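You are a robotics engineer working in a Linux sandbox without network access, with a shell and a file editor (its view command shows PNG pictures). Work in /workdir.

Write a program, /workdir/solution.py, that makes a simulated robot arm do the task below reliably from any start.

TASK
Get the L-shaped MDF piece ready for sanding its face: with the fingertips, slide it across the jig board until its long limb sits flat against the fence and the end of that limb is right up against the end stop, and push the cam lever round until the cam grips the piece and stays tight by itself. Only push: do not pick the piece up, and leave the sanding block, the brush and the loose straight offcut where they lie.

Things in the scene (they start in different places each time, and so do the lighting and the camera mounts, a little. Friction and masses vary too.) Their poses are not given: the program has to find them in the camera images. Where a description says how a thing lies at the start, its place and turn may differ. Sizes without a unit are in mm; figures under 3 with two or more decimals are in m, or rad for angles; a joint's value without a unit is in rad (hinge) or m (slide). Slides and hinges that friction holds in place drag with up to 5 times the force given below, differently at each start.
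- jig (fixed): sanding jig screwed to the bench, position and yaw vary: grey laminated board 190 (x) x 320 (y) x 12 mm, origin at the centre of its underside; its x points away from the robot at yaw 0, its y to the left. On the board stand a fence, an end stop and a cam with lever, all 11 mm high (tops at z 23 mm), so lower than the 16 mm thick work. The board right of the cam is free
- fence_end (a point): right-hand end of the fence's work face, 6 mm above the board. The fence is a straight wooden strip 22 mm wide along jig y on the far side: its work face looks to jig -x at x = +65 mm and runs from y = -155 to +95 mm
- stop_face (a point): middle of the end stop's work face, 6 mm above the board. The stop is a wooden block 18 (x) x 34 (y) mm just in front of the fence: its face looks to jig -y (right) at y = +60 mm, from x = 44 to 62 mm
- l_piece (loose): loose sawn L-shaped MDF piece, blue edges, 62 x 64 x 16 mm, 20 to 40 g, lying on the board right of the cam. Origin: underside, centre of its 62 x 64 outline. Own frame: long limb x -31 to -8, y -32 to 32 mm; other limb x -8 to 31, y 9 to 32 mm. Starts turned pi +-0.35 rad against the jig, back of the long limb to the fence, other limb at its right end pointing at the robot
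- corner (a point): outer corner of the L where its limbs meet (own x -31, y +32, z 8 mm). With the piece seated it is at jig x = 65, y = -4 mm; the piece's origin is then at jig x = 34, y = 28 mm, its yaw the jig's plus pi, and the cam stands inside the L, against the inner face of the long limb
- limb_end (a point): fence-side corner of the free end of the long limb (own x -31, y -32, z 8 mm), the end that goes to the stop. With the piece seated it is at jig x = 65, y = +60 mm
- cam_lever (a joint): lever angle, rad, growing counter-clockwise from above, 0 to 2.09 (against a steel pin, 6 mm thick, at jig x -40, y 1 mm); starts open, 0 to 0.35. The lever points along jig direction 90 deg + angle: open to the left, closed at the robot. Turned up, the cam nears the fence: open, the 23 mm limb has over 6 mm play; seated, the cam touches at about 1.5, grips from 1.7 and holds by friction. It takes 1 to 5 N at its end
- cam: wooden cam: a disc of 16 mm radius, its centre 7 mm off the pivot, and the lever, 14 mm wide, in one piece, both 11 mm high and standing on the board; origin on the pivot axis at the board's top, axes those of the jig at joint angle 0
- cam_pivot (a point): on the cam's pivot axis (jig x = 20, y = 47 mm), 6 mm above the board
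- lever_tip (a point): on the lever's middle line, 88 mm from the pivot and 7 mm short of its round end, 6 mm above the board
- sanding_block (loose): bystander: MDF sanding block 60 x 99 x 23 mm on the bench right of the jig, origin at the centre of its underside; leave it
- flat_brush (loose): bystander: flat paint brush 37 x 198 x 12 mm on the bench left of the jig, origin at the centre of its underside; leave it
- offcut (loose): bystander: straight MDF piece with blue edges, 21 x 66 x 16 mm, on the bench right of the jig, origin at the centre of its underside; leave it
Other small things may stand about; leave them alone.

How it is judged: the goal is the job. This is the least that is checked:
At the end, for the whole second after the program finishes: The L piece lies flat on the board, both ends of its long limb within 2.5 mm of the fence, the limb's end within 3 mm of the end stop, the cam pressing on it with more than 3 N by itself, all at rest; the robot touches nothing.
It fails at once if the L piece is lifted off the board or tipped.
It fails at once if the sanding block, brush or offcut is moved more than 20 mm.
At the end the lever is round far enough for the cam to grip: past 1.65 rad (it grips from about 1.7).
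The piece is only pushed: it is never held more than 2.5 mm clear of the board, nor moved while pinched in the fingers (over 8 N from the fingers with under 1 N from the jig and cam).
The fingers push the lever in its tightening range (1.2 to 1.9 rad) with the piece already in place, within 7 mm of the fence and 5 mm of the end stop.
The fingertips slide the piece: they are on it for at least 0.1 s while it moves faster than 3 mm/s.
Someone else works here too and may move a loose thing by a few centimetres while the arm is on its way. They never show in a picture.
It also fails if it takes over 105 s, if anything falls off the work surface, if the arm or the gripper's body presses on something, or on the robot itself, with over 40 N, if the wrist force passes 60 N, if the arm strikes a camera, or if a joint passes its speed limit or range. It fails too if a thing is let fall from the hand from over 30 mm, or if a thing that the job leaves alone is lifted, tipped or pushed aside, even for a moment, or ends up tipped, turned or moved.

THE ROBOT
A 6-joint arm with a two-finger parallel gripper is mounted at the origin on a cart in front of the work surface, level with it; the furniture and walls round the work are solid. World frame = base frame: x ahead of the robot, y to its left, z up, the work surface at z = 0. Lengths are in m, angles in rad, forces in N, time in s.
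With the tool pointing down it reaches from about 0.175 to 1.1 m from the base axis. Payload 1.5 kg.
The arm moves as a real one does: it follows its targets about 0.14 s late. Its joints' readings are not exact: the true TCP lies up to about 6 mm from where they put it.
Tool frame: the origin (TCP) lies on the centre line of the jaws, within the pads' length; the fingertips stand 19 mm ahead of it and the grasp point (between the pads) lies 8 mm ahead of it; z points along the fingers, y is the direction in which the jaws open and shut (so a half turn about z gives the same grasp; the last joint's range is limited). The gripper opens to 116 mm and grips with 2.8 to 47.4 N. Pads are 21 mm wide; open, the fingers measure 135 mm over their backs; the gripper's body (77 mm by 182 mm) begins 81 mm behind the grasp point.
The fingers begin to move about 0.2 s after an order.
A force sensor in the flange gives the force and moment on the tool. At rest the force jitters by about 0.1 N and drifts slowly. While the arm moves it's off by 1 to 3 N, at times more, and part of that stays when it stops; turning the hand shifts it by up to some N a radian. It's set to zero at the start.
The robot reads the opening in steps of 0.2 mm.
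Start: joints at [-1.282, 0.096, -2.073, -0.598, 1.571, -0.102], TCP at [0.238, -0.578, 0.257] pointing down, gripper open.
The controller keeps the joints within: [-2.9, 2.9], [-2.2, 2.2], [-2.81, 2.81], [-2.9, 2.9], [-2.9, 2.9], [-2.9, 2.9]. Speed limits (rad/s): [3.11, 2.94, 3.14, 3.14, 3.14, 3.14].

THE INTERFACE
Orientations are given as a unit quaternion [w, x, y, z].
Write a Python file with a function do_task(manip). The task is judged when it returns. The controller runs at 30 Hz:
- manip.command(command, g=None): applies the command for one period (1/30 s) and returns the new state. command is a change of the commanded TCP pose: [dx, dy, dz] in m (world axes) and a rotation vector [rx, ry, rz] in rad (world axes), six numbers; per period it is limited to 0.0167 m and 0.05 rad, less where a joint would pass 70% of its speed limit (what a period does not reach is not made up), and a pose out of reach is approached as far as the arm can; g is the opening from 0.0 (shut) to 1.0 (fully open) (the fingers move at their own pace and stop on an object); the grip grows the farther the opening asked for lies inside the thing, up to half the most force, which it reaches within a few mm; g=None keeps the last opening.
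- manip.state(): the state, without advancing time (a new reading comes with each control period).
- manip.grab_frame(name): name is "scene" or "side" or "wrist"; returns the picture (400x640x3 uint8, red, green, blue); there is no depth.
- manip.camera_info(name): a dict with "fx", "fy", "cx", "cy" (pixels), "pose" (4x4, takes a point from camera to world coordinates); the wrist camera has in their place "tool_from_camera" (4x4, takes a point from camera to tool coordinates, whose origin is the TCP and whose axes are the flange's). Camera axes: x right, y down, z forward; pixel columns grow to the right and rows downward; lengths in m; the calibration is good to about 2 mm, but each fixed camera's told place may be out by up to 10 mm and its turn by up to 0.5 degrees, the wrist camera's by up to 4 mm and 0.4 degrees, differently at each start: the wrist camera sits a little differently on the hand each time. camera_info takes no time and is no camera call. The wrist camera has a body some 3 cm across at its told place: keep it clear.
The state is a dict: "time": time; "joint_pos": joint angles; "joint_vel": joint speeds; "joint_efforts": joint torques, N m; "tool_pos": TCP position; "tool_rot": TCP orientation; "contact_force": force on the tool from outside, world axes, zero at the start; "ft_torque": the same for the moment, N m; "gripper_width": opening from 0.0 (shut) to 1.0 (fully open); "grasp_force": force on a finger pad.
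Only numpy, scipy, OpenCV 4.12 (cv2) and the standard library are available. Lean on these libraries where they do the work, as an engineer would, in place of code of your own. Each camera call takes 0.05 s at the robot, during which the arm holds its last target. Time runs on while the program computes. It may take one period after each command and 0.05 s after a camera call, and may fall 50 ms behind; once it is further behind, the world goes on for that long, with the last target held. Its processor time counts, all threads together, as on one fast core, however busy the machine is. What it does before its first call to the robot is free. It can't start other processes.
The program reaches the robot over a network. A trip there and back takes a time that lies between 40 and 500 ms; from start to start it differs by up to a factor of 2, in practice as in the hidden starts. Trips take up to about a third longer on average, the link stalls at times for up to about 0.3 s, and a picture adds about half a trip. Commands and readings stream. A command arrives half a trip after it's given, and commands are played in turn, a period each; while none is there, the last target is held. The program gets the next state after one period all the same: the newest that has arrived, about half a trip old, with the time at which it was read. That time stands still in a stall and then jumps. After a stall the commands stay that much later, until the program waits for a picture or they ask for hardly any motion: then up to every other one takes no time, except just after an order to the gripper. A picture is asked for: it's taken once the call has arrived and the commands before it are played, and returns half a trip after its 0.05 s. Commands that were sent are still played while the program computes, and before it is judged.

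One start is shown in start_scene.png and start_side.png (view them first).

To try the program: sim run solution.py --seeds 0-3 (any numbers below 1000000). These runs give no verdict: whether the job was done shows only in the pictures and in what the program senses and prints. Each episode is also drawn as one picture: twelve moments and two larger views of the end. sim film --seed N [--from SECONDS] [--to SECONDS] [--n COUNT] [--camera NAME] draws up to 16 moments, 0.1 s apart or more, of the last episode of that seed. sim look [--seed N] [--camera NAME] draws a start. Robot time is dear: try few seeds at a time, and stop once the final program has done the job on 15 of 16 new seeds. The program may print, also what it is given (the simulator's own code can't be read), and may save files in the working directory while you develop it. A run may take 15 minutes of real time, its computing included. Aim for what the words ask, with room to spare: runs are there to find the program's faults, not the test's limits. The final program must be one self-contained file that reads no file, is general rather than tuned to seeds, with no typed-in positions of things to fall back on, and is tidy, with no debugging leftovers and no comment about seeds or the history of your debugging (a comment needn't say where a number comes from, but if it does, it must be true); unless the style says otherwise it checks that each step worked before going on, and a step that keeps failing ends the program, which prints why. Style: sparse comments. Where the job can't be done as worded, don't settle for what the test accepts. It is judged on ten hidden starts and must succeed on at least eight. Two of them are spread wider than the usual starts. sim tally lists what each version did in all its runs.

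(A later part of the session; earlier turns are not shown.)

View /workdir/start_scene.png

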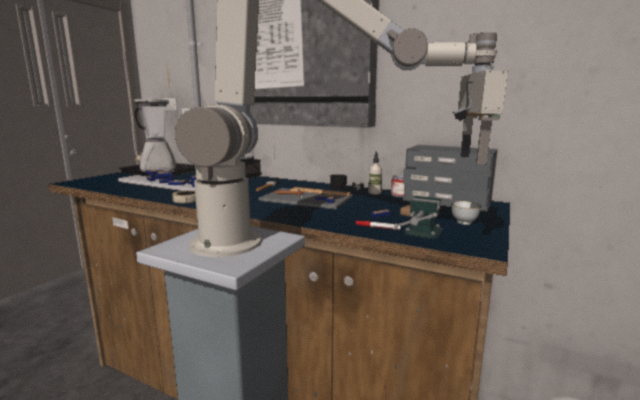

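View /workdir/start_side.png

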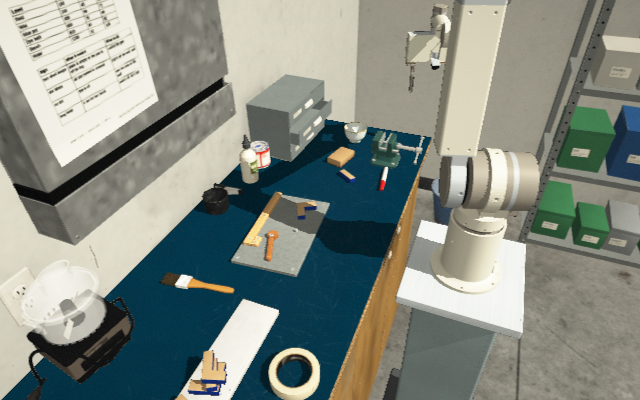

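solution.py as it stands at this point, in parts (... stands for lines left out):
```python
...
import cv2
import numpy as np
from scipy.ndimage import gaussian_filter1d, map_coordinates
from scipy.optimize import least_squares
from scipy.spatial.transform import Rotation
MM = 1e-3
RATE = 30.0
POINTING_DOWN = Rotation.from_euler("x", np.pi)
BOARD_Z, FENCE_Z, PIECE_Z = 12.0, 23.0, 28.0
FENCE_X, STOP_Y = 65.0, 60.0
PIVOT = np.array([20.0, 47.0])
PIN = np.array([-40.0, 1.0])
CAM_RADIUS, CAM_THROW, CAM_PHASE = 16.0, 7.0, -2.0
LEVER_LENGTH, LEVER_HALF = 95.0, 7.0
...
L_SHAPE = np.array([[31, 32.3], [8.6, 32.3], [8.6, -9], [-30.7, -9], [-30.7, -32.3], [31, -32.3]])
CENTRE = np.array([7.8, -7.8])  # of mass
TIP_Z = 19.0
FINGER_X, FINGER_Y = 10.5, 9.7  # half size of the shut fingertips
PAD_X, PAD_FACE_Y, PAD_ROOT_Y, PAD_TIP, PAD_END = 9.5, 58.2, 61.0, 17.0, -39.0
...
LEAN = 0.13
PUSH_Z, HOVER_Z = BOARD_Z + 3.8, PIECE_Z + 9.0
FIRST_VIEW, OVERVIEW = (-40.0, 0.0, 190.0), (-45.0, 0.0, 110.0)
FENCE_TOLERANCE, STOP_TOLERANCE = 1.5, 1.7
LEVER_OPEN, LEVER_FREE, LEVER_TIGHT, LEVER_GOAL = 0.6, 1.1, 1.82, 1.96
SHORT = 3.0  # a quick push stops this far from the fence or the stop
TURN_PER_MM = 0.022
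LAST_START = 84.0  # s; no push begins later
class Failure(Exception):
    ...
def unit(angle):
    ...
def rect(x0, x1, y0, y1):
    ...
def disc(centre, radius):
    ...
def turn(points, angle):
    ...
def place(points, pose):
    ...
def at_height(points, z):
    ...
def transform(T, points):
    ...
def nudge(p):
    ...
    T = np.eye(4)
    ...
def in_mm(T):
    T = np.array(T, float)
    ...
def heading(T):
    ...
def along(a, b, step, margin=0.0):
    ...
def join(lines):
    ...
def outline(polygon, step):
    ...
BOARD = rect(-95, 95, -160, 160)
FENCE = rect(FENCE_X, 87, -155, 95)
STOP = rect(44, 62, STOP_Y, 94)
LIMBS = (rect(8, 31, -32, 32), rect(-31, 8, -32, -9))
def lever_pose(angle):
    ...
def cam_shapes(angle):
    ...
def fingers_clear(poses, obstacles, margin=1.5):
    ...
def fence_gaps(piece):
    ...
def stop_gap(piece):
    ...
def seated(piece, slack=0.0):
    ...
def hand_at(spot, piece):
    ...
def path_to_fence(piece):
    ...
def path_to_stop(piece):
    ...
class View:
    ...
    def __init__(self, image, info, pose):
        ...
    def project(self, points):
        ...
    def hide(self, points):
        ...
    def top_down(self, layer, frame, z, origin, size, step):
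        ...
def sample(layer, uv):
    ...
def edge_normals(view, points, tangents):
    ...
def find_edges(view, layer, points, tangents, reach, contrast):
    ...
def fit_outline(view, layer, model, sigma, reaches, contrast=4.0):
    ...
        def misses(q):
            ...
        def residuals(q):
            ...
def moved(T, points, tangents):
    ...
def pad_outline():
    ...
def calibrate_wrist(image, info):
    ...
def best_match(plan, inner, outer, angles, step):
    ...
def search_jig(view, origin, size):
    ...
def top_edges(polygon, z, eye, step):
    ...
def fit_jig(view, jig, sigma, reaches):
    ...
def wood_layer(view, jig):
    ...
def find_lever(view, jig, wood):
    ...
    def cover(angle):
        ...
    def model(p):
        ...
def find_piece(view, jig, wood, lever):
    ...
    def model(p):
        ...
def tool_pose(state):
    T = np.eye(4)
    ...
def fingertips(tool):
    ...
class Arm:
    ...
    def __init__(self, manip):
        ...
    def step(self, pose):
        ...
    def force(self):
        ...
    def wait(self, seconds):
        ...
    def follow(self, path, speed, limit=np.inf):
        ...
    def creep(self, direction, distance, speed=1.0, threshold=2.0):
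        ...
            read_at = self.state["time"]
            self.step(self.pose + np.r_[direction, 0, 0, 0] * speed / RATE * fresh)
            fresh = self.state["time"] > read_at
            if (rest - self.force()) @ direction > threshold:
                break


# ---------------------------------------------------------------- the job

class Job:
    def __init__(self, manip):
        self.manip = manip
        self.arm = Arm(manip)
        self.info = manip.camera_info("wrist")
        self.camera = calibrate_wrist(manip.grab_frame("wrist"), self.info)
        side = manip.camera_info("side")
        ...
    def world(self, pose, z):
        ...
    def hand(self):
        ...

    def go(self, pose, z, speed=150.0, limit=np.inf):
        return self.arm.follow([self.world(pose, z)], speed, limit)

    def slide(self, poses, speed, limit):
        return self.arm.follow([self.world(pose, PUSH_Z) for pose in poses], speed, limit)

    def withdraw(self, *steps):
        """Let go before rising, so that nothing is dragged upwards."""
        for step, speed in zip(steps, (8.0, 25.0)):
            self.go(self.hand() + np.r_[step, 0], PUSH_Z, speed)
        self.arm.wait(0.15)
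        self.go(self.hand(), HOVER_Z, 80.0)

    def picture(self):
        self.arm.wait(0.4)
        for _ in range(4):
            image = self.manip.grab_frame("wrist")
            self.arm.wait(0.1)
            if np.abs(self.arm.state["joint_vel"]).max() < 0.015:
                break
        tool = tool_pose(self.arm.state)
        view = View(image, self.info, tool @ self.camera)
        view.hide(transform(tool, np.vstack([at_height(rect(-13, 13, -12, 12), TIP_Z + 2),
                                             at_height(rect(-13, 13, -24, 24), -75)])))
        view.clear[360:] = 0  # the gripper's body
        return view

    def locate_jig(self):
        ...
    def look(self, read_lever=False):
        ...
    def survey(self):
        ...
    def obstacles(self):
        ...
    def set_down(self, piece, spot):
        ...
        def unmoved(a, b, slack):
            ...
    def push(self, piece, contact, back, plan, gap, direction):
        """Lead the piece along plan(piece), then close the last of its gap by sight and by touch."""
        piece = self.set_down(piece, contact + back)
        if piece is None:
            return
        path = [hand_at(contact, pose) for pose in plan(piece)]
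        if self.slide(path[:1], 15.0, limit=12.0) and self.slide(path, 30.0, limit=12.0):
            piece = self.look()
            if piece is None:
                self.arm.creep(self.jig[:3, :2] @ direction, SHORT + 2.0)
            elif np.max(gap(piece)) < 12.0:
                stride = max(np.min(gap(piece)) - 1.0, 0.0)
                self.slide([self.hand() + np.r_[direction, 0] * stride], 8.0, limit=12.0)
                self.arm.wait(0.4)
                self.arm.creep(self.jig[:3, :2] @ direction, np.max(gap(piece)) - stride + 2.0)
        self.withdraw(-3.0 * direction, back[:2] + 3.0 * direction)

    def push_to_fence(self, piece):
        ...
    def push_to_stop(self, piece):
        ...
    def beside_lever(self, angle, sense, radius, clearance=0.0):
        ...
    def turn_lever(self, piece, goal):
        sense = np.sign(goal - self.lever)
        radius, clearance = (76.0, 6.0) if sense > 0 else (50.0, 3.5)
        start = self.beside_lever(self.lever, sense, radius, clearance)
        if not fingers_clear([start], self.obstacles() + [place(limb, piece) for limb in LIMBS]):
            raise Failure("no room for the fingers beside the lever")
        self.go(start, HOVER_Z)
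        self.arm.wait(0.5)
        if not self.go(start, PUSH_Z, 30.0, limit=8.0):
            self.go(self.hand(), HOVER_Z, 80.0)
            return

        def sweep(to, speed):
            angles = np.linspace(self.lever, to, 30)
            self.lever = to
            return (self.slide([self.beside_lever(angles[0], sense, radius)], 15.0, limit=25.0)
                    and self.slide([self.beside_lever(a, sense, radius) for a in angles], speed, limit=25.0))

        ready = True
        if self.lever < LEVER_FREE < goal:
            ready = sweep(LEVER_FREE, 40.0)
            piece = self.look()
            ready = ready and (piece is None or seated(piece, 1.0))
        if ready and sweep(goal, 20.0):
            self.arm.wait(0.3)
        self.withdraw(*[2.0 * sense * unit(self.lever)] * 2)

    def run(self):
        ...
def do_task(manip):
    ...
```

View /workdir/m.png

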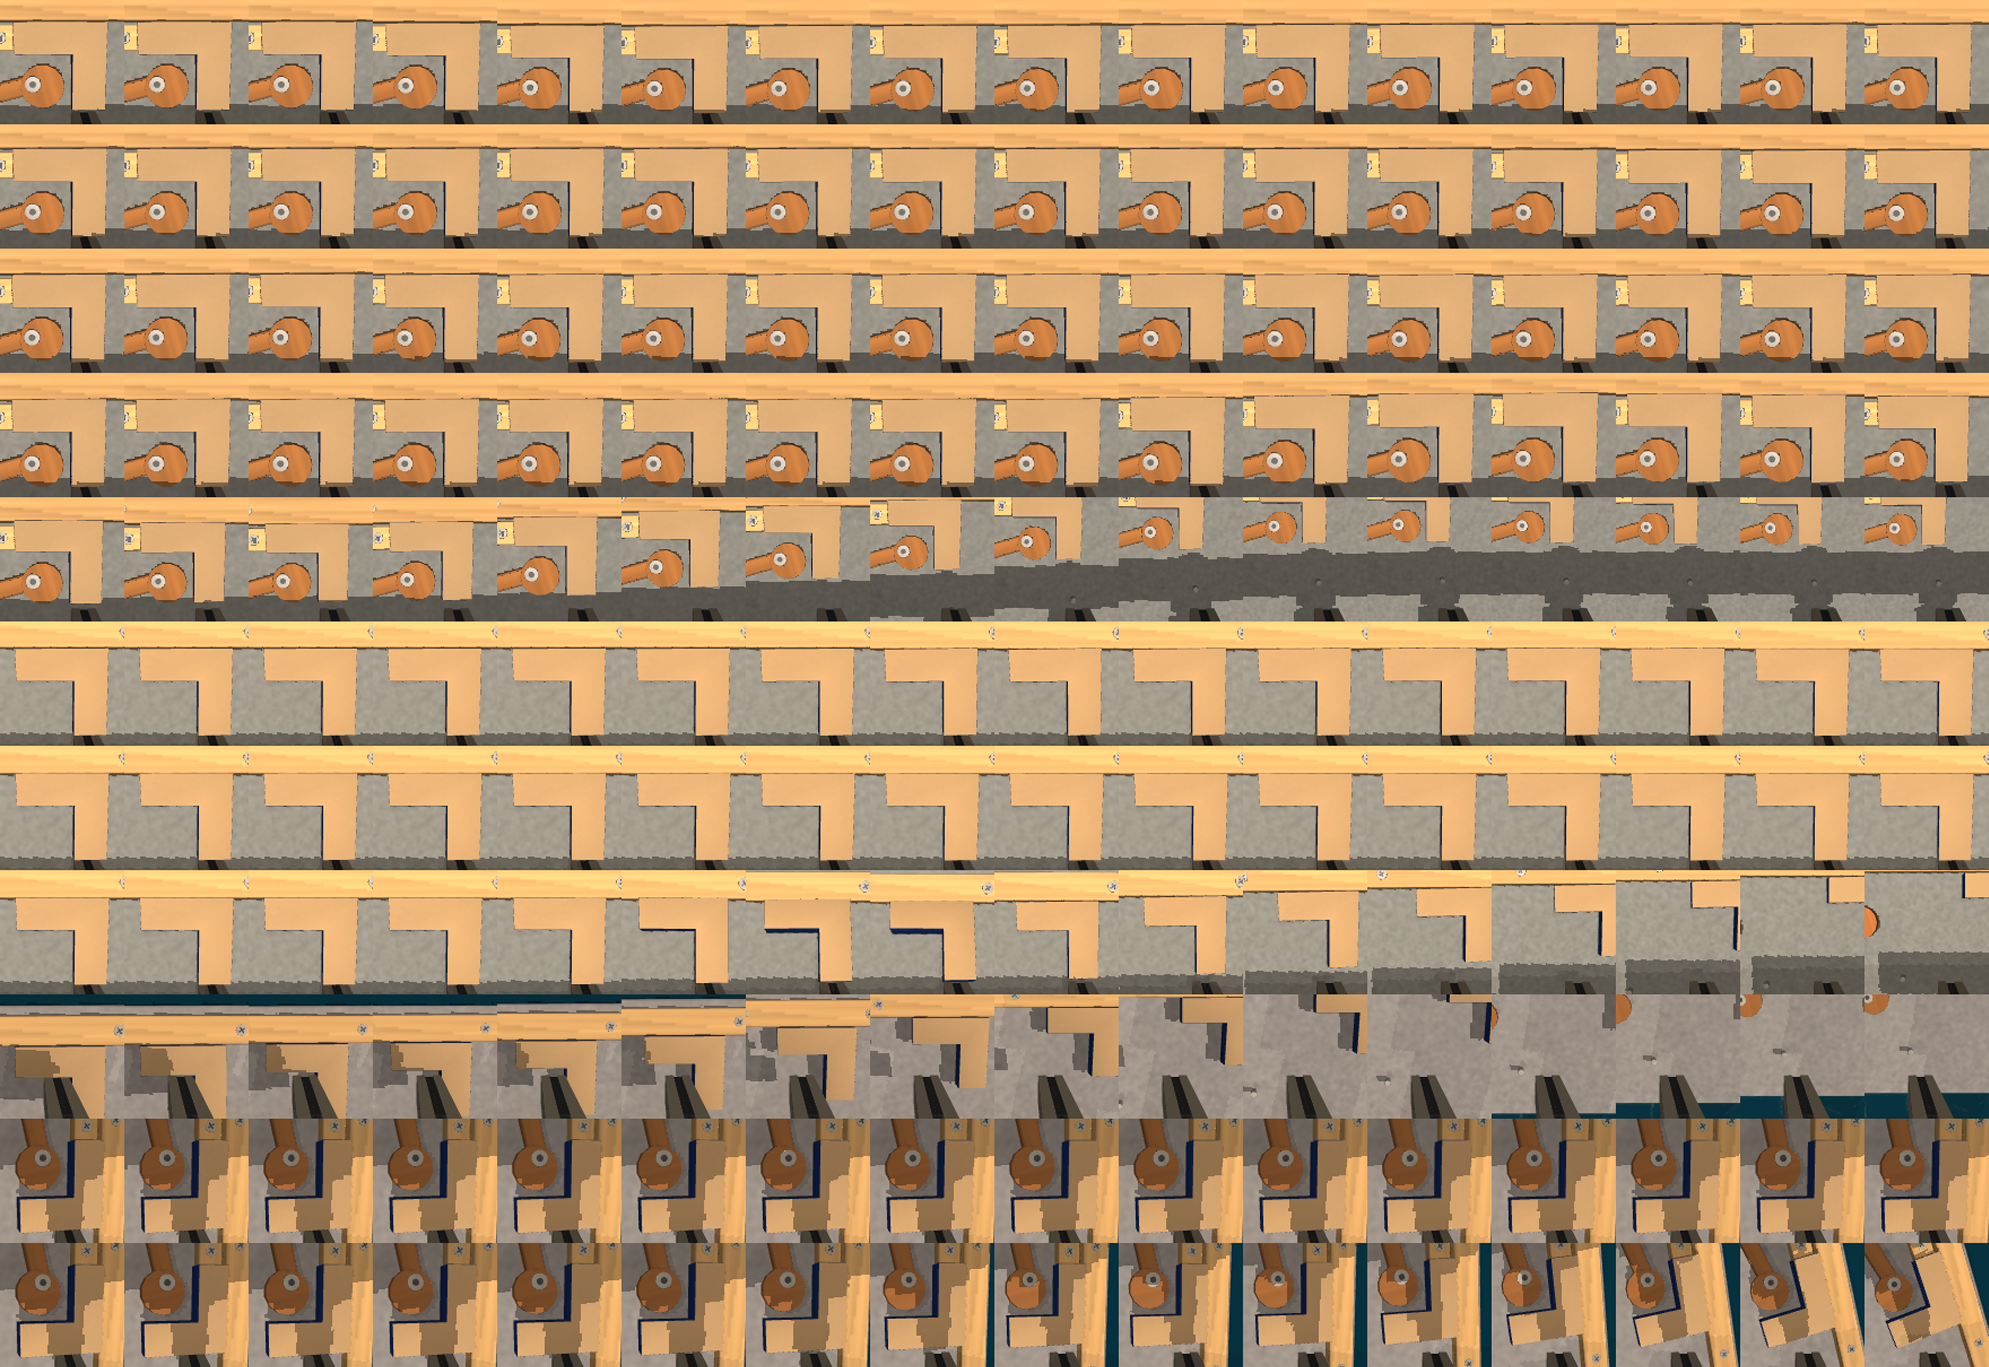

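```bash
cd /workdir; a=$(sim film --seed 4001 --from 11 --to 18.5 --n 16 --camera wrist | awk '{print $2}'); cp $a m.png
python3 - <<'E'
s=open('dev.py').read()
s+='''
_st = Arm.step; TR = []
def st(self, pose):
    _st(self, pose); TR.append(np.r_[self.state['time'], pose[:3], fingertips(tool_pose(self.state)), self.state['contact_force']])
Arm.step = st
_pf = Job.push_to_fence
def pf(self, p):
    _pf(self, p); self.arm.wait(.6); Ji = np.linalg.inv(self.jig)
    for r in TR[-230::4]: print('%.2f' % r[0], transform(Ji, r[1:4]), transform(Ji, r[4:7]), r[7:] @ self.jig[:3, :3])
    raise Failure('trace')
Job.push_to_fence = pf
'''
open('tr.py','w').write(s)
E
sim run tr.py --seeds 4001; sim tally | tail -1
```

View /workdir/m.png

```text
seed 4001: ran (20.11 s, 0.22 s of it while the program computed)
  peaks (forces smoothed over 0.04 s; joint_speed as a share of its limit): {'wrist_N': 9.54, 'joint_speed': 0.21}
  printed:
    pic 4.0 cmd [-40.   0.   0.] tip [-40.09  -0.62 190.76] F [ 0.38 -0.53 -0.26]
       jig [-0.57 -0.49  4.57 -3.54 -7.19 -6.78] 0.98
    pic 5.6 cmd [-45.   0.   0.] tip [-44.7   -0.56 111.  ] F [ 0.67 -0.36  0.01]
       jig [-1.47 -0.8  -0.89  0.04 -0.35 -1.55] 0.98
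       lever 0.25 0.94 1.0
       piece [-19.39 -83.91  -0.4 ] 0.47 1.0 [43.3  68.32] 117.47
    ==  fence gaps 43.3 and 68.3 mm, stop gap 117.5 mm, lever at 0.25 rad
    pic 7.5 cmd [-68.03 -83.    -0.4 ] tip [-67.89 -83.52  38.36] F [ 0.11 -0.06  0.2 ]
       jig [ 0.13 -0.78 -0.12 -0.06  0.04  0.14] 1.0
       piece [-19.34 -83.69  -0.4 ] 0.46 1.0 [43.29 68.18] 117.19
       peak 0.87 [ 0.02 -0.45 -0.09]
    pic 9.6 cmd [-67.99 -82.88  -0.4 ] tip [-67.94 -83.47  16.65] F [ 0.16 -0.21  0.51]
       jig [-0.09  0.11 -0.13 -0.02  0.03  0.03] 0.72
       piece [-19.33 -83.75  -0.4 ] 0.45 1.0 [43.25 68.23] 117.29
       peak 0.23 [-0.01 -0.03 -0.23]
       peak 0.87 [-0.04  0.06 -0.31]
    pic 13.3 cmd [ -10.2  -107.98    0.  ] tip [ -10.15 -108.38   16.58] F [ 0.21 -0.48 -0.03]
       jig [-0.12  0.49 -0.06  0.02 -0.02  0.41] 0.96
       piece [ 32.2  -89.96  -0.  ] 0.39 1.0 [1.67 1.93] 117.69
       rel [-42.25 -18.69] [-41.2 -18.    0. ] -0.0 [ 0.21 -0.48 -0.03]
       peak 0.26 [ 0.16 -0.06 -0.02]
       creep 16.4 2.3 3.26 [-2.72  0.05 -0.  ]
    10.69 [-55.16 -94.08  15.86] [-61.13 -87.49  16.8 ] [ 0.18 -0.61  0.13]
    10.82 [-52.18 -96.69  15.86] [-57.73 -89.34  16.82] [ 0.35 -0.09 -0.04]
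    10.96 [-49.11 -99.2   15.86] [-55.22 -92.63  16.76] [-0.4  -0.12  0.07]
    11.09 [ -45.82 -101.42   15.86] [-52.71 -95.87  16.69] [0.18 0.44 0.02]
    11.22 [ -42.38 -103.4    15.86] [-49.87 -98.76  16.68] [ 0.12 -0.35 -0.14]
    11.36 [ -38.87 -105.26   15.86] [ -46.76 -101.19   16.66] [-0.72 -0.33 -0.06]
    11.49 [ -35.3  -106.98   15.86] [ -43.39 -103.24   16.66] [-0.68 -0.35  0.  ]
    11.62 [ -31.67 -108.57   15.86] [ -39.89 -105.13   16.66] [ 0.13 -0.28  0.21]
    11.76 [ -27.91 -109.65   15.86] [ -36.35 -106.88   16.65] [-0.51 -0.18  0.6 ]
    11.89 [ -23.97 -109.18   15.86] [ -32.73 -108.52   16.66] [ 0.12 -0.08  0.38]
    12.03 [ -20.03 -108.71   15.86] [ -29.16 -110.23   16.72] [ 0.09 -0.22 -0.42]
    12.16 [ -16.08 -108.47   15.86] [ -26.24 -112.11   16.74] [ 0.23 -0.5   0.2 ]
    12.29 [ -12.21 -108.47   15.86] [ -22.42 -111.63   16.63] [-0.14 -0.72  0.18]
    12.43 [ -10.23 -108.47   15.86] [ -17.81 -110.03   16.64] [-0.05 -0.11 -0.16]
    12.56 [ -10.12 -108.47   15.86] [ -13.41 -109.09   16.67] [-0.   -0.39  0.18]
    12.69 [ -10.12 -108.47   15.86] [ -10.48 -108.83   16.74] [-0.01 -0.44 -0.34]
    12.82 [ -10.12 -108.47   15.86] [  -9.96 -108.8    16.71] [ 0.02 -0.74 -0.18]
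    13.27 [ -10.12 -108.47   15.86] [ -10.08 -108.86   16.65] [ 0.14 -0.53 -0.1 ]
    13.40 [ -10.05 -108.47   15.86] [ -10.08 -108.88   16.65] [-0.06 -0.22 -0.11]
    13.53 [  -9.61 -108.47   15.81] [ -10.09 -108.88   16.64] [ 0.25 -0.41 -0.38]
    13.67 [  -9.45 -108.47   15.8 ] [ -10.09 -108.89   16.64] [ 0.31 -0.71  0.01]
    13.80 [  -9.45 -108.47   15.8 ] [ -10.02 -108.95   16.69] [ 0.   -0.38 -0.16]
    13.93 [  -9.45 -108.47   15.8 ] [  -9.29 -109.34   16.85] [ 0.18 -0.58 -0.27]
    14.07 [  -9.45 -108.47   15.8 ] [  -9.27 -108.84   16.47] [ 0.26 -0.38 -0.33]
    14.20 [  -9.32 -108.47   15.8 ] [  -9.24 -108.77   16.47] [ 0.14 -0.73 -0.03]
    14.33 [  -9.19 -108.47   15.8 ] [  -9.23 -108.76   16.48] [-0.01 -0.38 -0.28]
    14.47 [  -9.05 -108.47   15.8 ] [  -9.22 -108.72   16.47] [ 0.11 -0.73 -0.3 ]
    14.60 [  -8.92 -108.47   15.8 ] [  -9.21 -108.71   16.48] [ 0.12 -0.65  0.1 ]
    14.73 [  -8.79 -108.47   15.8 ] [  -9.21 -108.71   16.47] [ 0.18 -0.65 -0.25]
    14.87 [  -8.65 -108.47   15.8 ] [  -9.2  -108.71   16.48] [ 0.41 -0.4  -0.1 ]
    15.00 [  -8.52 -108.47   15.8 ] [  -8.87 -108.95   16.67] [-0.13 -0.53 -0.29]
    15.13 [  -8.39 -108.47   15.8 ] [  -8.31 -109.33   16.99] [ 0.21 -0.4   0.08]
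    15.27 [  -8.25 -108.47   15.8 ] [  -8.29 -109.31   17.  ] [-0.12 -0.6  -0.04]
    15.40 [  -8.12 -108.47   15.8 ] [  -8.36 -108.73   16.49] [ 0.35 -0.27  0.15]
    15.53 [  -7.99 -108.47   15.8 ] [  -8.51 -108.52   16.19] [ 0.39 -0.45  0.34]
    15.67 [  -7.85 -108.47   15.8 ] [  -8.42 -108.58   16.24] [ 0.3  -0.52  0.47]
    15.80 [  -7.72 -108.47   15.8 ] [  -7.95 -108.95   16.52] [-1.17 -0.45  0.23]
    15.93 [  -7.59 -108.47   15.8 ] [  -7.94 -108.95   16.52] [-1.25 -0.41 -0.28]
    16.07 [  -7.45 -108.47   15.8 ] [  -7.95 -108.94   16.52] [-1.29 -0.15 -0.32]
    16.20 [  -7.32 -108.47   15.8 ] [  -7.94 -108.96   16.52] [-1.31 -0.28 -0.24]
    16.33 [  -7.19 -108.47   15.8 ] [  -7.89 -109.     16.42] [-2.69  0.02 -0.  ]
    16.47 [  -7.24 -108.47   15.8 ] [  -7.83 -108.86   16.3 ] [-4.19 -1.03  2.12]
    16.60 [  -7.91 -108.47   15.8 ] [  -7.75 -108.89   16.22] [-7.43 -0.24  5.39]
    16.73 [  -8.9  -108.47   15.8 ] [  -7.76 -108.88   16.21] [-7.41 -0.05  5.38]
    16.87 [  -9.82 -108.47   15.8 ] [  -7.77 -108.88   16.21] [-7.36  0.07  5.54]
    17.00 [ -10.15 -108.47   15.8 ] [  -7.75 -108.89   16.21] [-7.56 -0.01  5.77]
    17.13 [ -10.31 -108.47   15.8 ] [  -7.76 -108.88   16.21] [-7.53  0.21  5.47]
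    17.27 [ -11.   -108.47   15.8 ] [  -7.76 -108.89   16.22] [-7.6  -0.22  5.54]
    17.40 [ -11.15 -108.47   15.8 ] [  -7.76 -108.89   16.22] [-7.5   0.11  5.95]
    17.53 [ -11.15 -108.47   15.85] [  -7.77 -108.88   16.21] [-7.43 -0.24  5.25]
    17.67 [ -11.15 -108.47   19.31] [  -7.76 -108.9    16.21] [-7.56 -0.25  5.52]
    17.80 [ -11.15 -108.47   29.  ] [  -7.76 -108.89   16.22] [-7.45 -0.24  5.32]
    17.93 [ -11.15 -108.47   36.14] [  -7.82 -108.86   16.97] [-5.07 -1.12 -0.83]
    18.07 [ -11.15 -108.47   37.  ] [  -7.77 -108.88   23.88] [-4.68 -1.67 -0.59]
    18.20 [ -11.15 -108.47   37.  ] [  -6.72 -109.43   33.61] [-0.26 -0.34  0.16]
    18.33 [ -11.15 -108.47   37.  ] [  -7.04 -108.99   38.08] [ 0.81 -0.67 -0.21]
    18.47 [ -11.15 -108.47   37.  ] [  -9.07 -107.85   37.61] [ 0.92  0.21 -0.03]
    18.60 [ -11.15 -108.47   37.  ] [ -10.33 -108.23   37.35] [ 0.92 -0.14 -0.2 ]
    Stopped: trace
    tag 8005
seed 4001 drawn, picture: /workdir/pics/film_69_4001.png
1 run
version 15, tr.py: 1 runs, on seeds 4001; peak wrist force 10 N, highest fall 3 mm, largest shift of a thing to be left alone 0 mm
```

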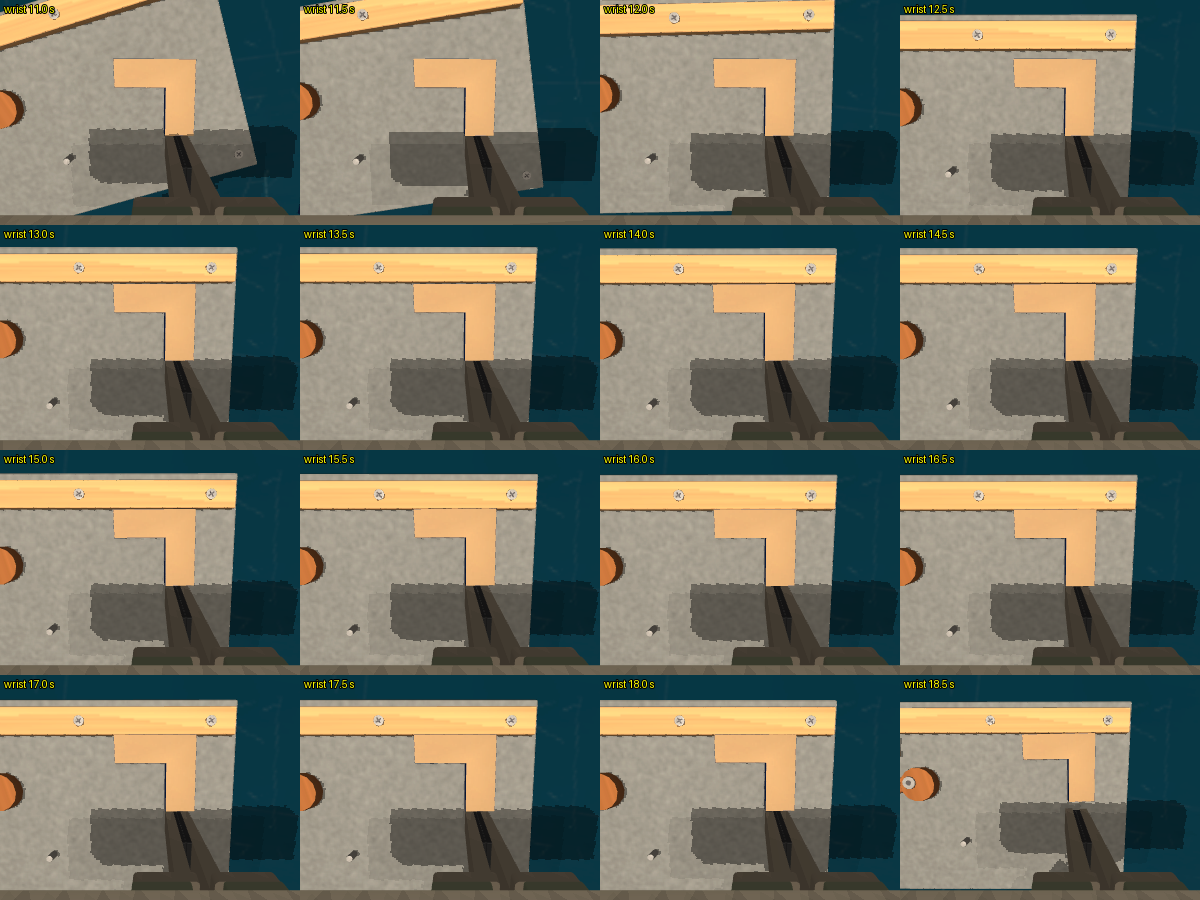

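```bash
cd /workdir; python3 - <<'E'
for f in ('solution.py','dev.py','tr.py'):
    s=open(f).read()
    def rep(a,b,n=1):
        global s
        assert s.count(a)==n,(a,s.count(a))
        s=s.replace(a,b)
    rep('''

# ---------------------------------------------------------------- the job''','''
    def release(self, direction, speed=10.0, reach=13.0):
        """Back off against the direction until the fingertips have really moved: under load the arm sticks."""
        start, deepest = self.pose, -np.inf
        for distance in np.arange(0, reach + speed, speed / RATE):
            self.step(start - np.r_[direction, 0, 0, 0] * min(distance, reach))
            depth = fingertips(tool_pose(self.state)) @ direction
            deepest = max(deepest, depth)
            if depth < deepest - 2.0:
                return
        raise Failure("the fingers do not come free")


# ---------------------------------------------------------------- the job''')
    i=s.index("    def withdraw"); j=s.index("    def picture")
    s=s[:i]+'''    def withdraw(self, direction, aside=0.0):
        """Let go before rising, so that nothing is dragged upwards."""
        self.arm.release(self.jig[:3, :2] @ direction)
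        self.go(self.hand() + [0, aside, 0], PUSH_Z, 25.0)
        self.go(self.hand(), HOVER_Z, 80.0)

'''+s[j:]
    rep("self.withdraw(-3.0 * direction, back[:2] + 3.0 * direction)","self.withdraw(direction, aside=max(back[1], 0.0))")
    rep("self.withdraw(*[2.0 * sense * unit(self.lever)] * 2)","self.withdraw(-sense * unit(self.lever))")
    open(f,'w').write(s)
E
sim run tr.py --seeds 4001 | tail -32; sim tally | tail -1
```

```text
    15.03 [  -8.42 -108.47   15.8 ] [  -8.51 -109.2    16.86] [ 0.08 -0.44 -0.14]
    15.16 [  -8.28 -108.47   15.8 ] [  -8.32 -109.44   16.99] [-0.15 -0.21  0.18]
    15.29 [  -8.15 -108.47   15.8 ] [  -8.11 -109.01   16.98] [-0.17 -0.24 -0.04]
    15.43 [  -8.02 -108.47   15.8 ] [  -8.38 -108.6    16.35] [ 0.61 -0.33 -0.23]
    15.56 [  -7.88 -108.47   15.8 ] [  -8.43 -108.57   16.23] [ 0.45 -0.49  0.18]
    15.69 [  -7.75 -108.47   15.8 ] [  -7.99 -108.89   16.49] [-0.64 -0.21  0.27]
    15.82 [  -7.62 -108.47   15.8 ] [  -8.   -108.88   16.43] [-0.58 -0.42  0.15]
    15.96 [  -7.48 -108.47   15.8 ] [  -8.   -108.88   16.43] [-0.34 -0.47  0.17]
    16.09 [  -7.35 -108.47   15.8 ] [  -8.   -108.89   16.43] [-0.39 -0.35 -0.08]
    16.23 [  -7.25 -108.47   15.8 ] [  -7.93 -108.96   16.42] [-1.9  -0.27 -0.01]
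    16.36 [  -8.58 -108.47   15.8 ] [  -7.88 -108.82   16.42] [-2.74 -0.71  0.15]
    16.49 [  -9.92 -108.47   15.8 ] [  -7.79 -108.86   16.29] [-6.39 -0.37  4.28]
    16.62 [ -11.25 -108.47   15.8 ] [  -7.78 -108.85   16.29] [-6.3  -0.28  4.26]
    16.76 [ -12.58 -108.47   15.8 ] [  -7.78 -108.85   16.29] [-6.31 -0.15  4.24]
    16.89 [ -13.92 -108.47   15.8 ] [  -7.79 -108.85   16.29] [-6.35 -0.21  4.19]
    17.02 [ -15.25 -108.47   15.8 ] [  -7.79 -108.87   16.3 ] [-6.18 -0.55  3.96]
    17.16 [ -16.58 -108.47   15.8 ] [  -8.58 -108.18   15.84] [0.57 0.03 0.13]
    17.29 [ -17.25 -108.47   15.8 ] [ -12.27 -107.44   14.9 ] [ 0.59 -0.3  -0.05]
    17.43 [ -17.25 -108.47   15.8 ] [ -15.32 -107.98   15.46] [ 0.93 -0.13  0.02]
    17.56 [ -17.25 -108.47   15.85] [ -16.69 -108.72   16.24] [ 0.75 -0.22  0.08]
    17.69 [ -17.25 -108.47   19.31] [ -16.99 -109.02   16.53] [ 0.47 -0.05  0.23]
    17.82 [ -17.25 -108.47   29.  ] [ -17.04 -109.03   16.66] [ 0.52  0.06 -0.23]
    17.96 [ -17.25 -108.47   36.14] [ -16.27 -109.61   19.7 ] [ 0.23 -0.45 -0.21]
    18.09 [ -17.25 -108.47   37.  ] [ -16.71 -109.29   27.03] [-0.09 -0.63 -0.94]
    18.23 [ -17.25 -108.47   37.  ] [ -16.14 -109.67   36.31] [ 0.29 -0.41  0.15]
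    18.36 [ -17.25 -108.47   37.  ] [ -16.23 -109.61   39.02] [ 0.49 -0.71 -0.11]
    18.49 [ -17.25 -108.47   37.  ] [ -16.83 -109.18   38.46] [ 0.68 -0.34 -0.15]
    18.62 [ -17.25 -108.47   37.  ] [ -16.94 -109.1    38.36] [ 0.33 -0.35  0.05]
    Stopped: trace
    tag 8005
seed 4001 drawn, picture: /workdir/pics/film_70_4001.png
1 run
The program as it stands hasn't run.
```

```bash
cd /workdir; sim run solution.py --seeds 5000-5007 | grep -v -e drawn -e printed; sim tally | tail -3
```

```text
seed 5000: ran (51.91 s, 0.15 s of it while the program computed)
  peaks (forces smoothed over 0.04 s; joint_speed as a share of its limit): {'wrist_N': 6.46, 'joint_speed': 0.31}
    Clamped: fence gaps -0.1 and 0.1 mm, stop gap 0.1 mm, lever at 1.94 rad
seed 5001: ran (55.55 s, 0.14 s of it while the program computed)
  peaks (forces smoothed over 0.04 s; joint_speed as a share of its limit): {'wrist_N': 8.84, 'joint_speed': 0.31}
    Clamped: fence gaps -0.0 and 0.0 mm, stop gap 0.0 mm, lever at 1.94 rad
seed 5002: ran (52.93 s, 0.17 s of it while the program computed)
  peaks (forces smoothed over 0.04 s; joint_speed as a share of its limit): {'wrist_N': 10.9, 'joint_speed': 0.32}
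    Clamped: fence gaps 0.0 and 0.2 mm, stop gap -0.0 mm, lever at 1.94 rad
seed 5003: ran (51.58 s, 0.15 s of it while the program computed)
  peaks (forces smoothed over 0.04 s; joint_speed as a share of its limit): {'wrist_N': 5.41, 'joint_speed': 0.31}
    Clamped: fence gaps 0.0 and 0.0 mm, stop gap 0.1 mm, lever at 1.95 rad
seed 5004: ran (53.88 s, 0.25 s of it while the program computed)
  peaks (forces smoothed over 0.04 s; joint_speed as a share of its limit): {'wrist_N': 6.7, 'joint_speed': 0.3}
    Clamped: fence gaps -0.1 and -0.2 mm, stop gap 0.0 mm, lever at 1.93 rad
seed 5005: ran (51.66 s)
  peaks (forces smoothed over 0.04 s; joint_speed as a share of its limit): {'wrist_N': 7.62, 'joint_speed': 0.3}
    Clamped: fence gaps -0.1 and 0.0 mm, stop gap -0.0 mm, lever at 1.94 rad
seed 5006: ran (51.74 s, 0.19 s of it while the program computed)
  peaks (forces smoothed over 0.04 s; joint_speed as a share of its limit): {'wrist_N': 5.26, 'joint_speed': 0.31}
    Clamped: fence gaps 0.1 and 0.2 mm, stop gap 0.1 mm, lever at 1.95 rad
seed 5007: ran (53.34 s, 0.23 s of it while the program computed)
  peaks (forces smoothed over 0.04 s; joint_speed as a share of its limit): {'wrist_N': 6.6, 'joint_speed': 0.31}
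    Clamped: fence gaps -0.1 and 0.2 mm, stop gap 0.1 mm, lever at 1.94 rad
8 run
version 15, tr.py: 1 runs, on seeds 4001; peak wrist force 10 N, highest fall 3 mm, largest shift of a thing to be left alone 0 mm
version 16, tr.py: 1 runs, on seeds 4001; peak wrist force 8 N, highest fall 0 mm, largest shift of a thing to be left alone 0 mm
version 17, solution.py as it stands: 8 runs, on seeds 5000-5007; peak wrist force 11 N, highest fall 0 mm, largest shift of a thing to be left alone 0 mm
```

```bash
cd /workdir; sim run solution.py --seeds 5008-5015 | grep -v -e drawn -e printed; sim tally | tail -1
python3 - <<'E'
import cv2,glob,numpy as np
o=[]
for s in range(5000,5016):
    im=cv2.imread(sorted(glob.glob(f'pics/film_*_{s}.png'))[-1]); o.append(np.hstack([im[675:1000,100:450],im[720:1045,730:1000]]))
cv2.imwrite('m.png',cv2.resize(np.vstack([np.hstack(o[i:i+4]) for i in range(0,16,4)]),None,fx=.8,fy=.8,interpolation=cv2.INTER_AREA))
E
grep -nE 'DBG|SAVE|pickle|seed|open\(' solution.py; grep -n '#' solution.py | grep -v -- '----'; wc -l solution.py
```

View /workdir/m.png

```text
seed 5008: ran (54.21 s, 0.17 s of it while the program computed)
  peaks (forces smoothed over 0.04 s; joint_speed as a share of its limit): {'wrist_N': 6.13, 'joint_speed': 0.31}
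    Clamped: fence gaps -0.1 and 0.2 mm, stop gap -0.1 mm, lever at 1.95 rad
seed 5009: ran (52.33 s, 0.19 s of it while the program computed)
  peaks (forces smoothed over 0.04 s; joint_speed as a share of its limit): {'wrist_N': 8.18, 'joint_speed': 0.31}
    Clamped: fence gaps -0.1 and -0.1 mm, stop gap -0.1 mm, lever at 1.94 rad
seed 5010: ran (50.23 s, 0.21 s of it while the program computed)
  peaks (forces smoothed over 0.04 s; joint_speed as a share of its limit): {'wrist_N': 5.28, 'joint_speed': 0.32}
    Clamped: fence gaps -0.2 and -0.1 mm, stop gap 0.1 mm, lever at 1.94 rad
seed 5011: ran (51.43 s, 0.23 s of it while the program computed)
  peaks (forces smoothed over 0.04 s; joint_speed as a share of its limit): {'wrist_N': 8.33, 'joint_speed': 0.3}
    Clamped: fence gaps 0.0 and 0.2 mm, stop gap -0.0 mm, lever at 1.94 rad
seed 5012: ran (53.65 s, 0.14 s of it while the program computed)
  peaks (forces smoothed over 0.04 s; joint_speed as a share of its limit): {'wrist_N': 9.43, 'joint_speed': 0.3}
    Clamped: fence gaps 0.0 and -0.0 mm, stop gap -0.0 mm, lever at 1.94 rad
seed 5013: ran (53.38 s, 0.26 s of it while the program computed)
  peaks (forces smoothed over 0.04 s; joint_speed as a share of its limit): {'wrist_N': 6.37, 'joint_speed': 0.33}
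    Clamped: fence gaps -0.2 and -0.1 mm, stop gap -0.1 mm, lever at 1.94 rad
seed 5014: ran (50.61 s, 0.12 s of it while the program computed)
  peaks (forces smoothed over 0.04 s; joint_speed as a share of its limit): {'wrist_N': 6.04, 'joint_speed': 0.31}
    Clamped: fence gaps -0.0 and -0.1 mm, stop gap 0.1 mm, lever at 1.95 rad
seed 5015: ran (50.95 s, 0.25 s of it while the program computed)
  peaks (forces smoothed over 0.04 s; joint_speed as a share of its limit): {'wrist_N': 6.43, 'joint_speed': 0.3}
    Clamped: fence gaps -0.1 and -0.1 mm, stop gap 0.0 mm, lever at 1.94 rad
8 run
version 17, solution.py as it stands: 16 runs, on seeds 5000-5015; peak wrist force 11 N, highest fall 0 mm, largest shift of a thing to be left alone 0 mm
23:# The piece is modelled the way round it lies when seated, so its seated yaw is 0.
25:CENTRE = np.array([7.8, -7.8])  # of mass
28:FINGER_X, FINGER_Y = 10.5, 9.7  # half size of the shut fingertips
31:# The piece stands taller than fence and stop, and tips over them if pressed at its top edge.
32:# The fingers therefore lean, tips first, and touch it low down.
38:SHORT = 3.0  # a quick push stops this far from the fence or the stop
40:LAST_START = 84.0  # s; no push begins later
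161:        # Far to the right, bear left to leave the fingers room on the board behind the piece.
169:    # Bearing slightly towards the fence keeps the piece on it.
467:        z += FINGER_Y * abs(np.sin(self.lean[1]))  # keeps the lower fingertip off the board
497:        view.clear[360:] = 0  # the gripper's body
569:        # Pushed in its inside corner the piece turns clockwise, on its short limb's end the other way.
581:        # Facing the stop and tilted towards the robot, the wide gripper stays over the board, clear of its neighbours.
644 solution.py
```

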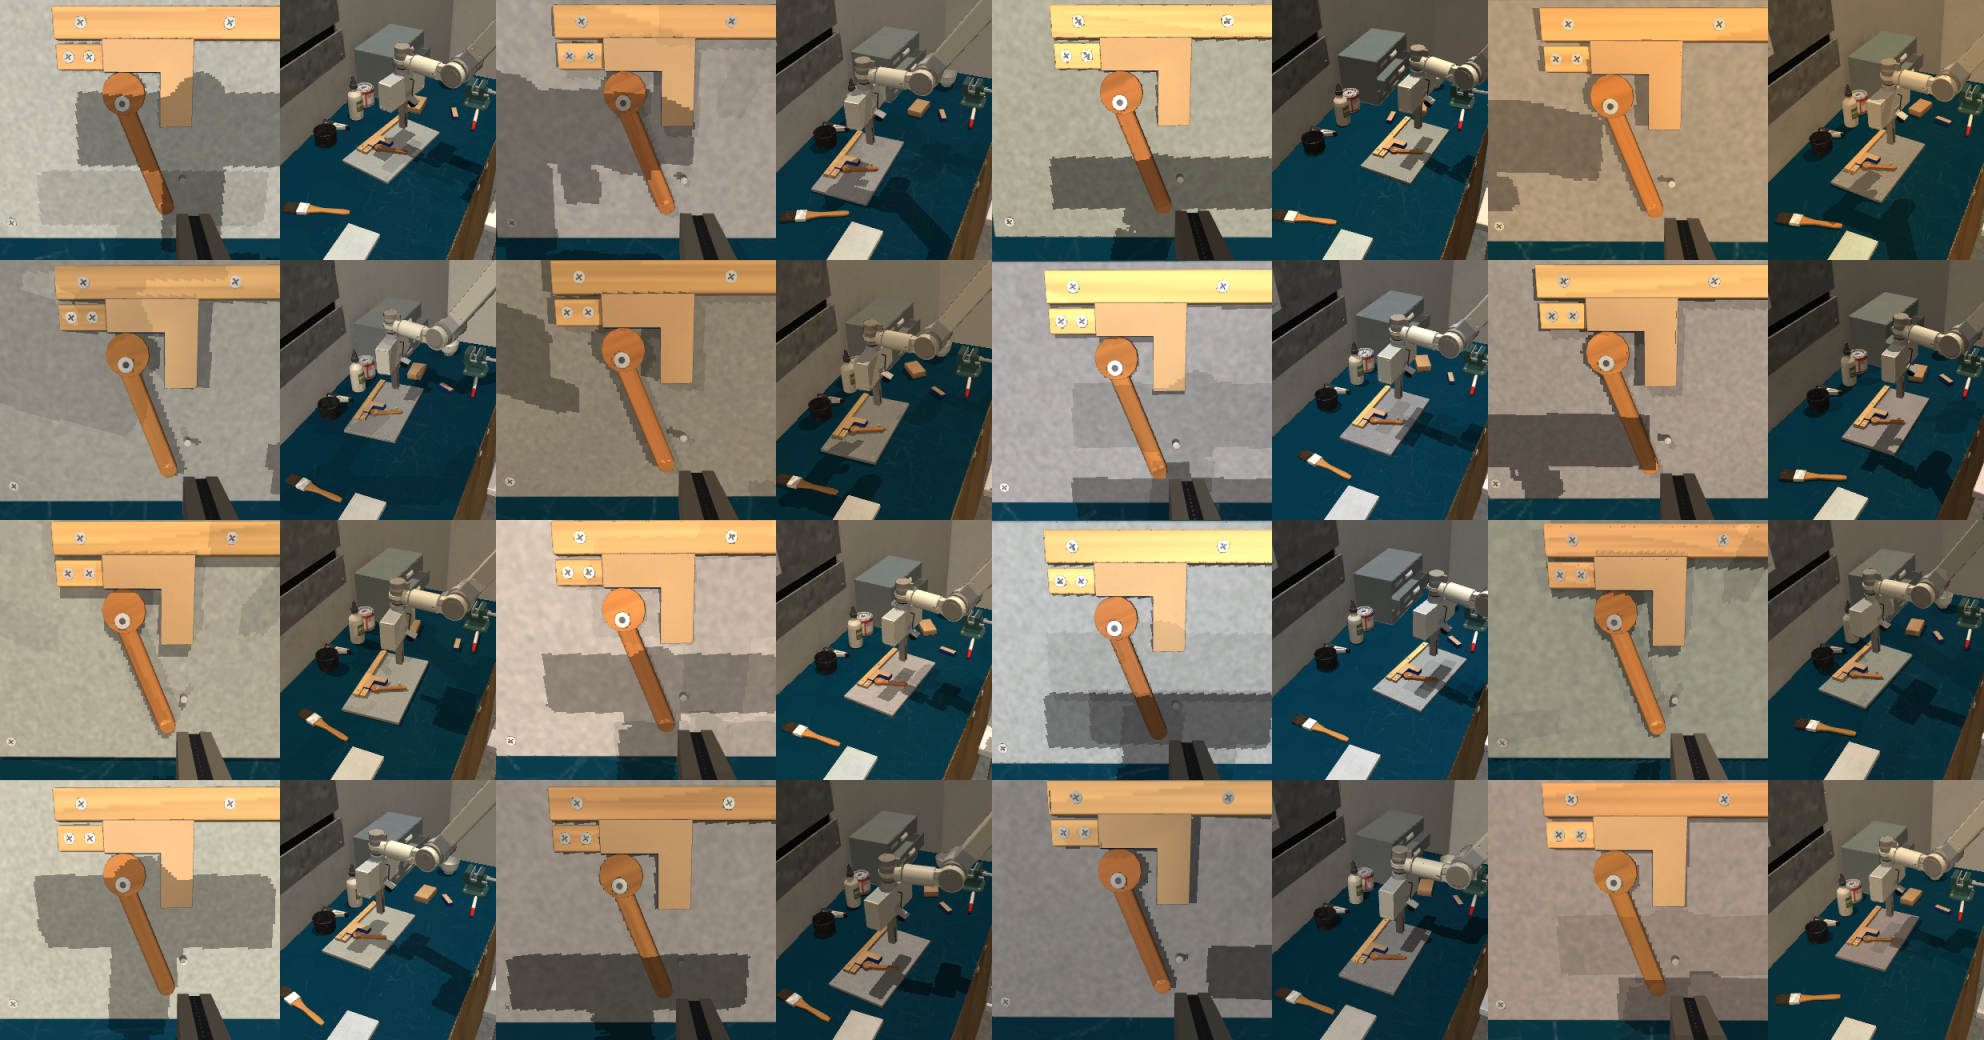

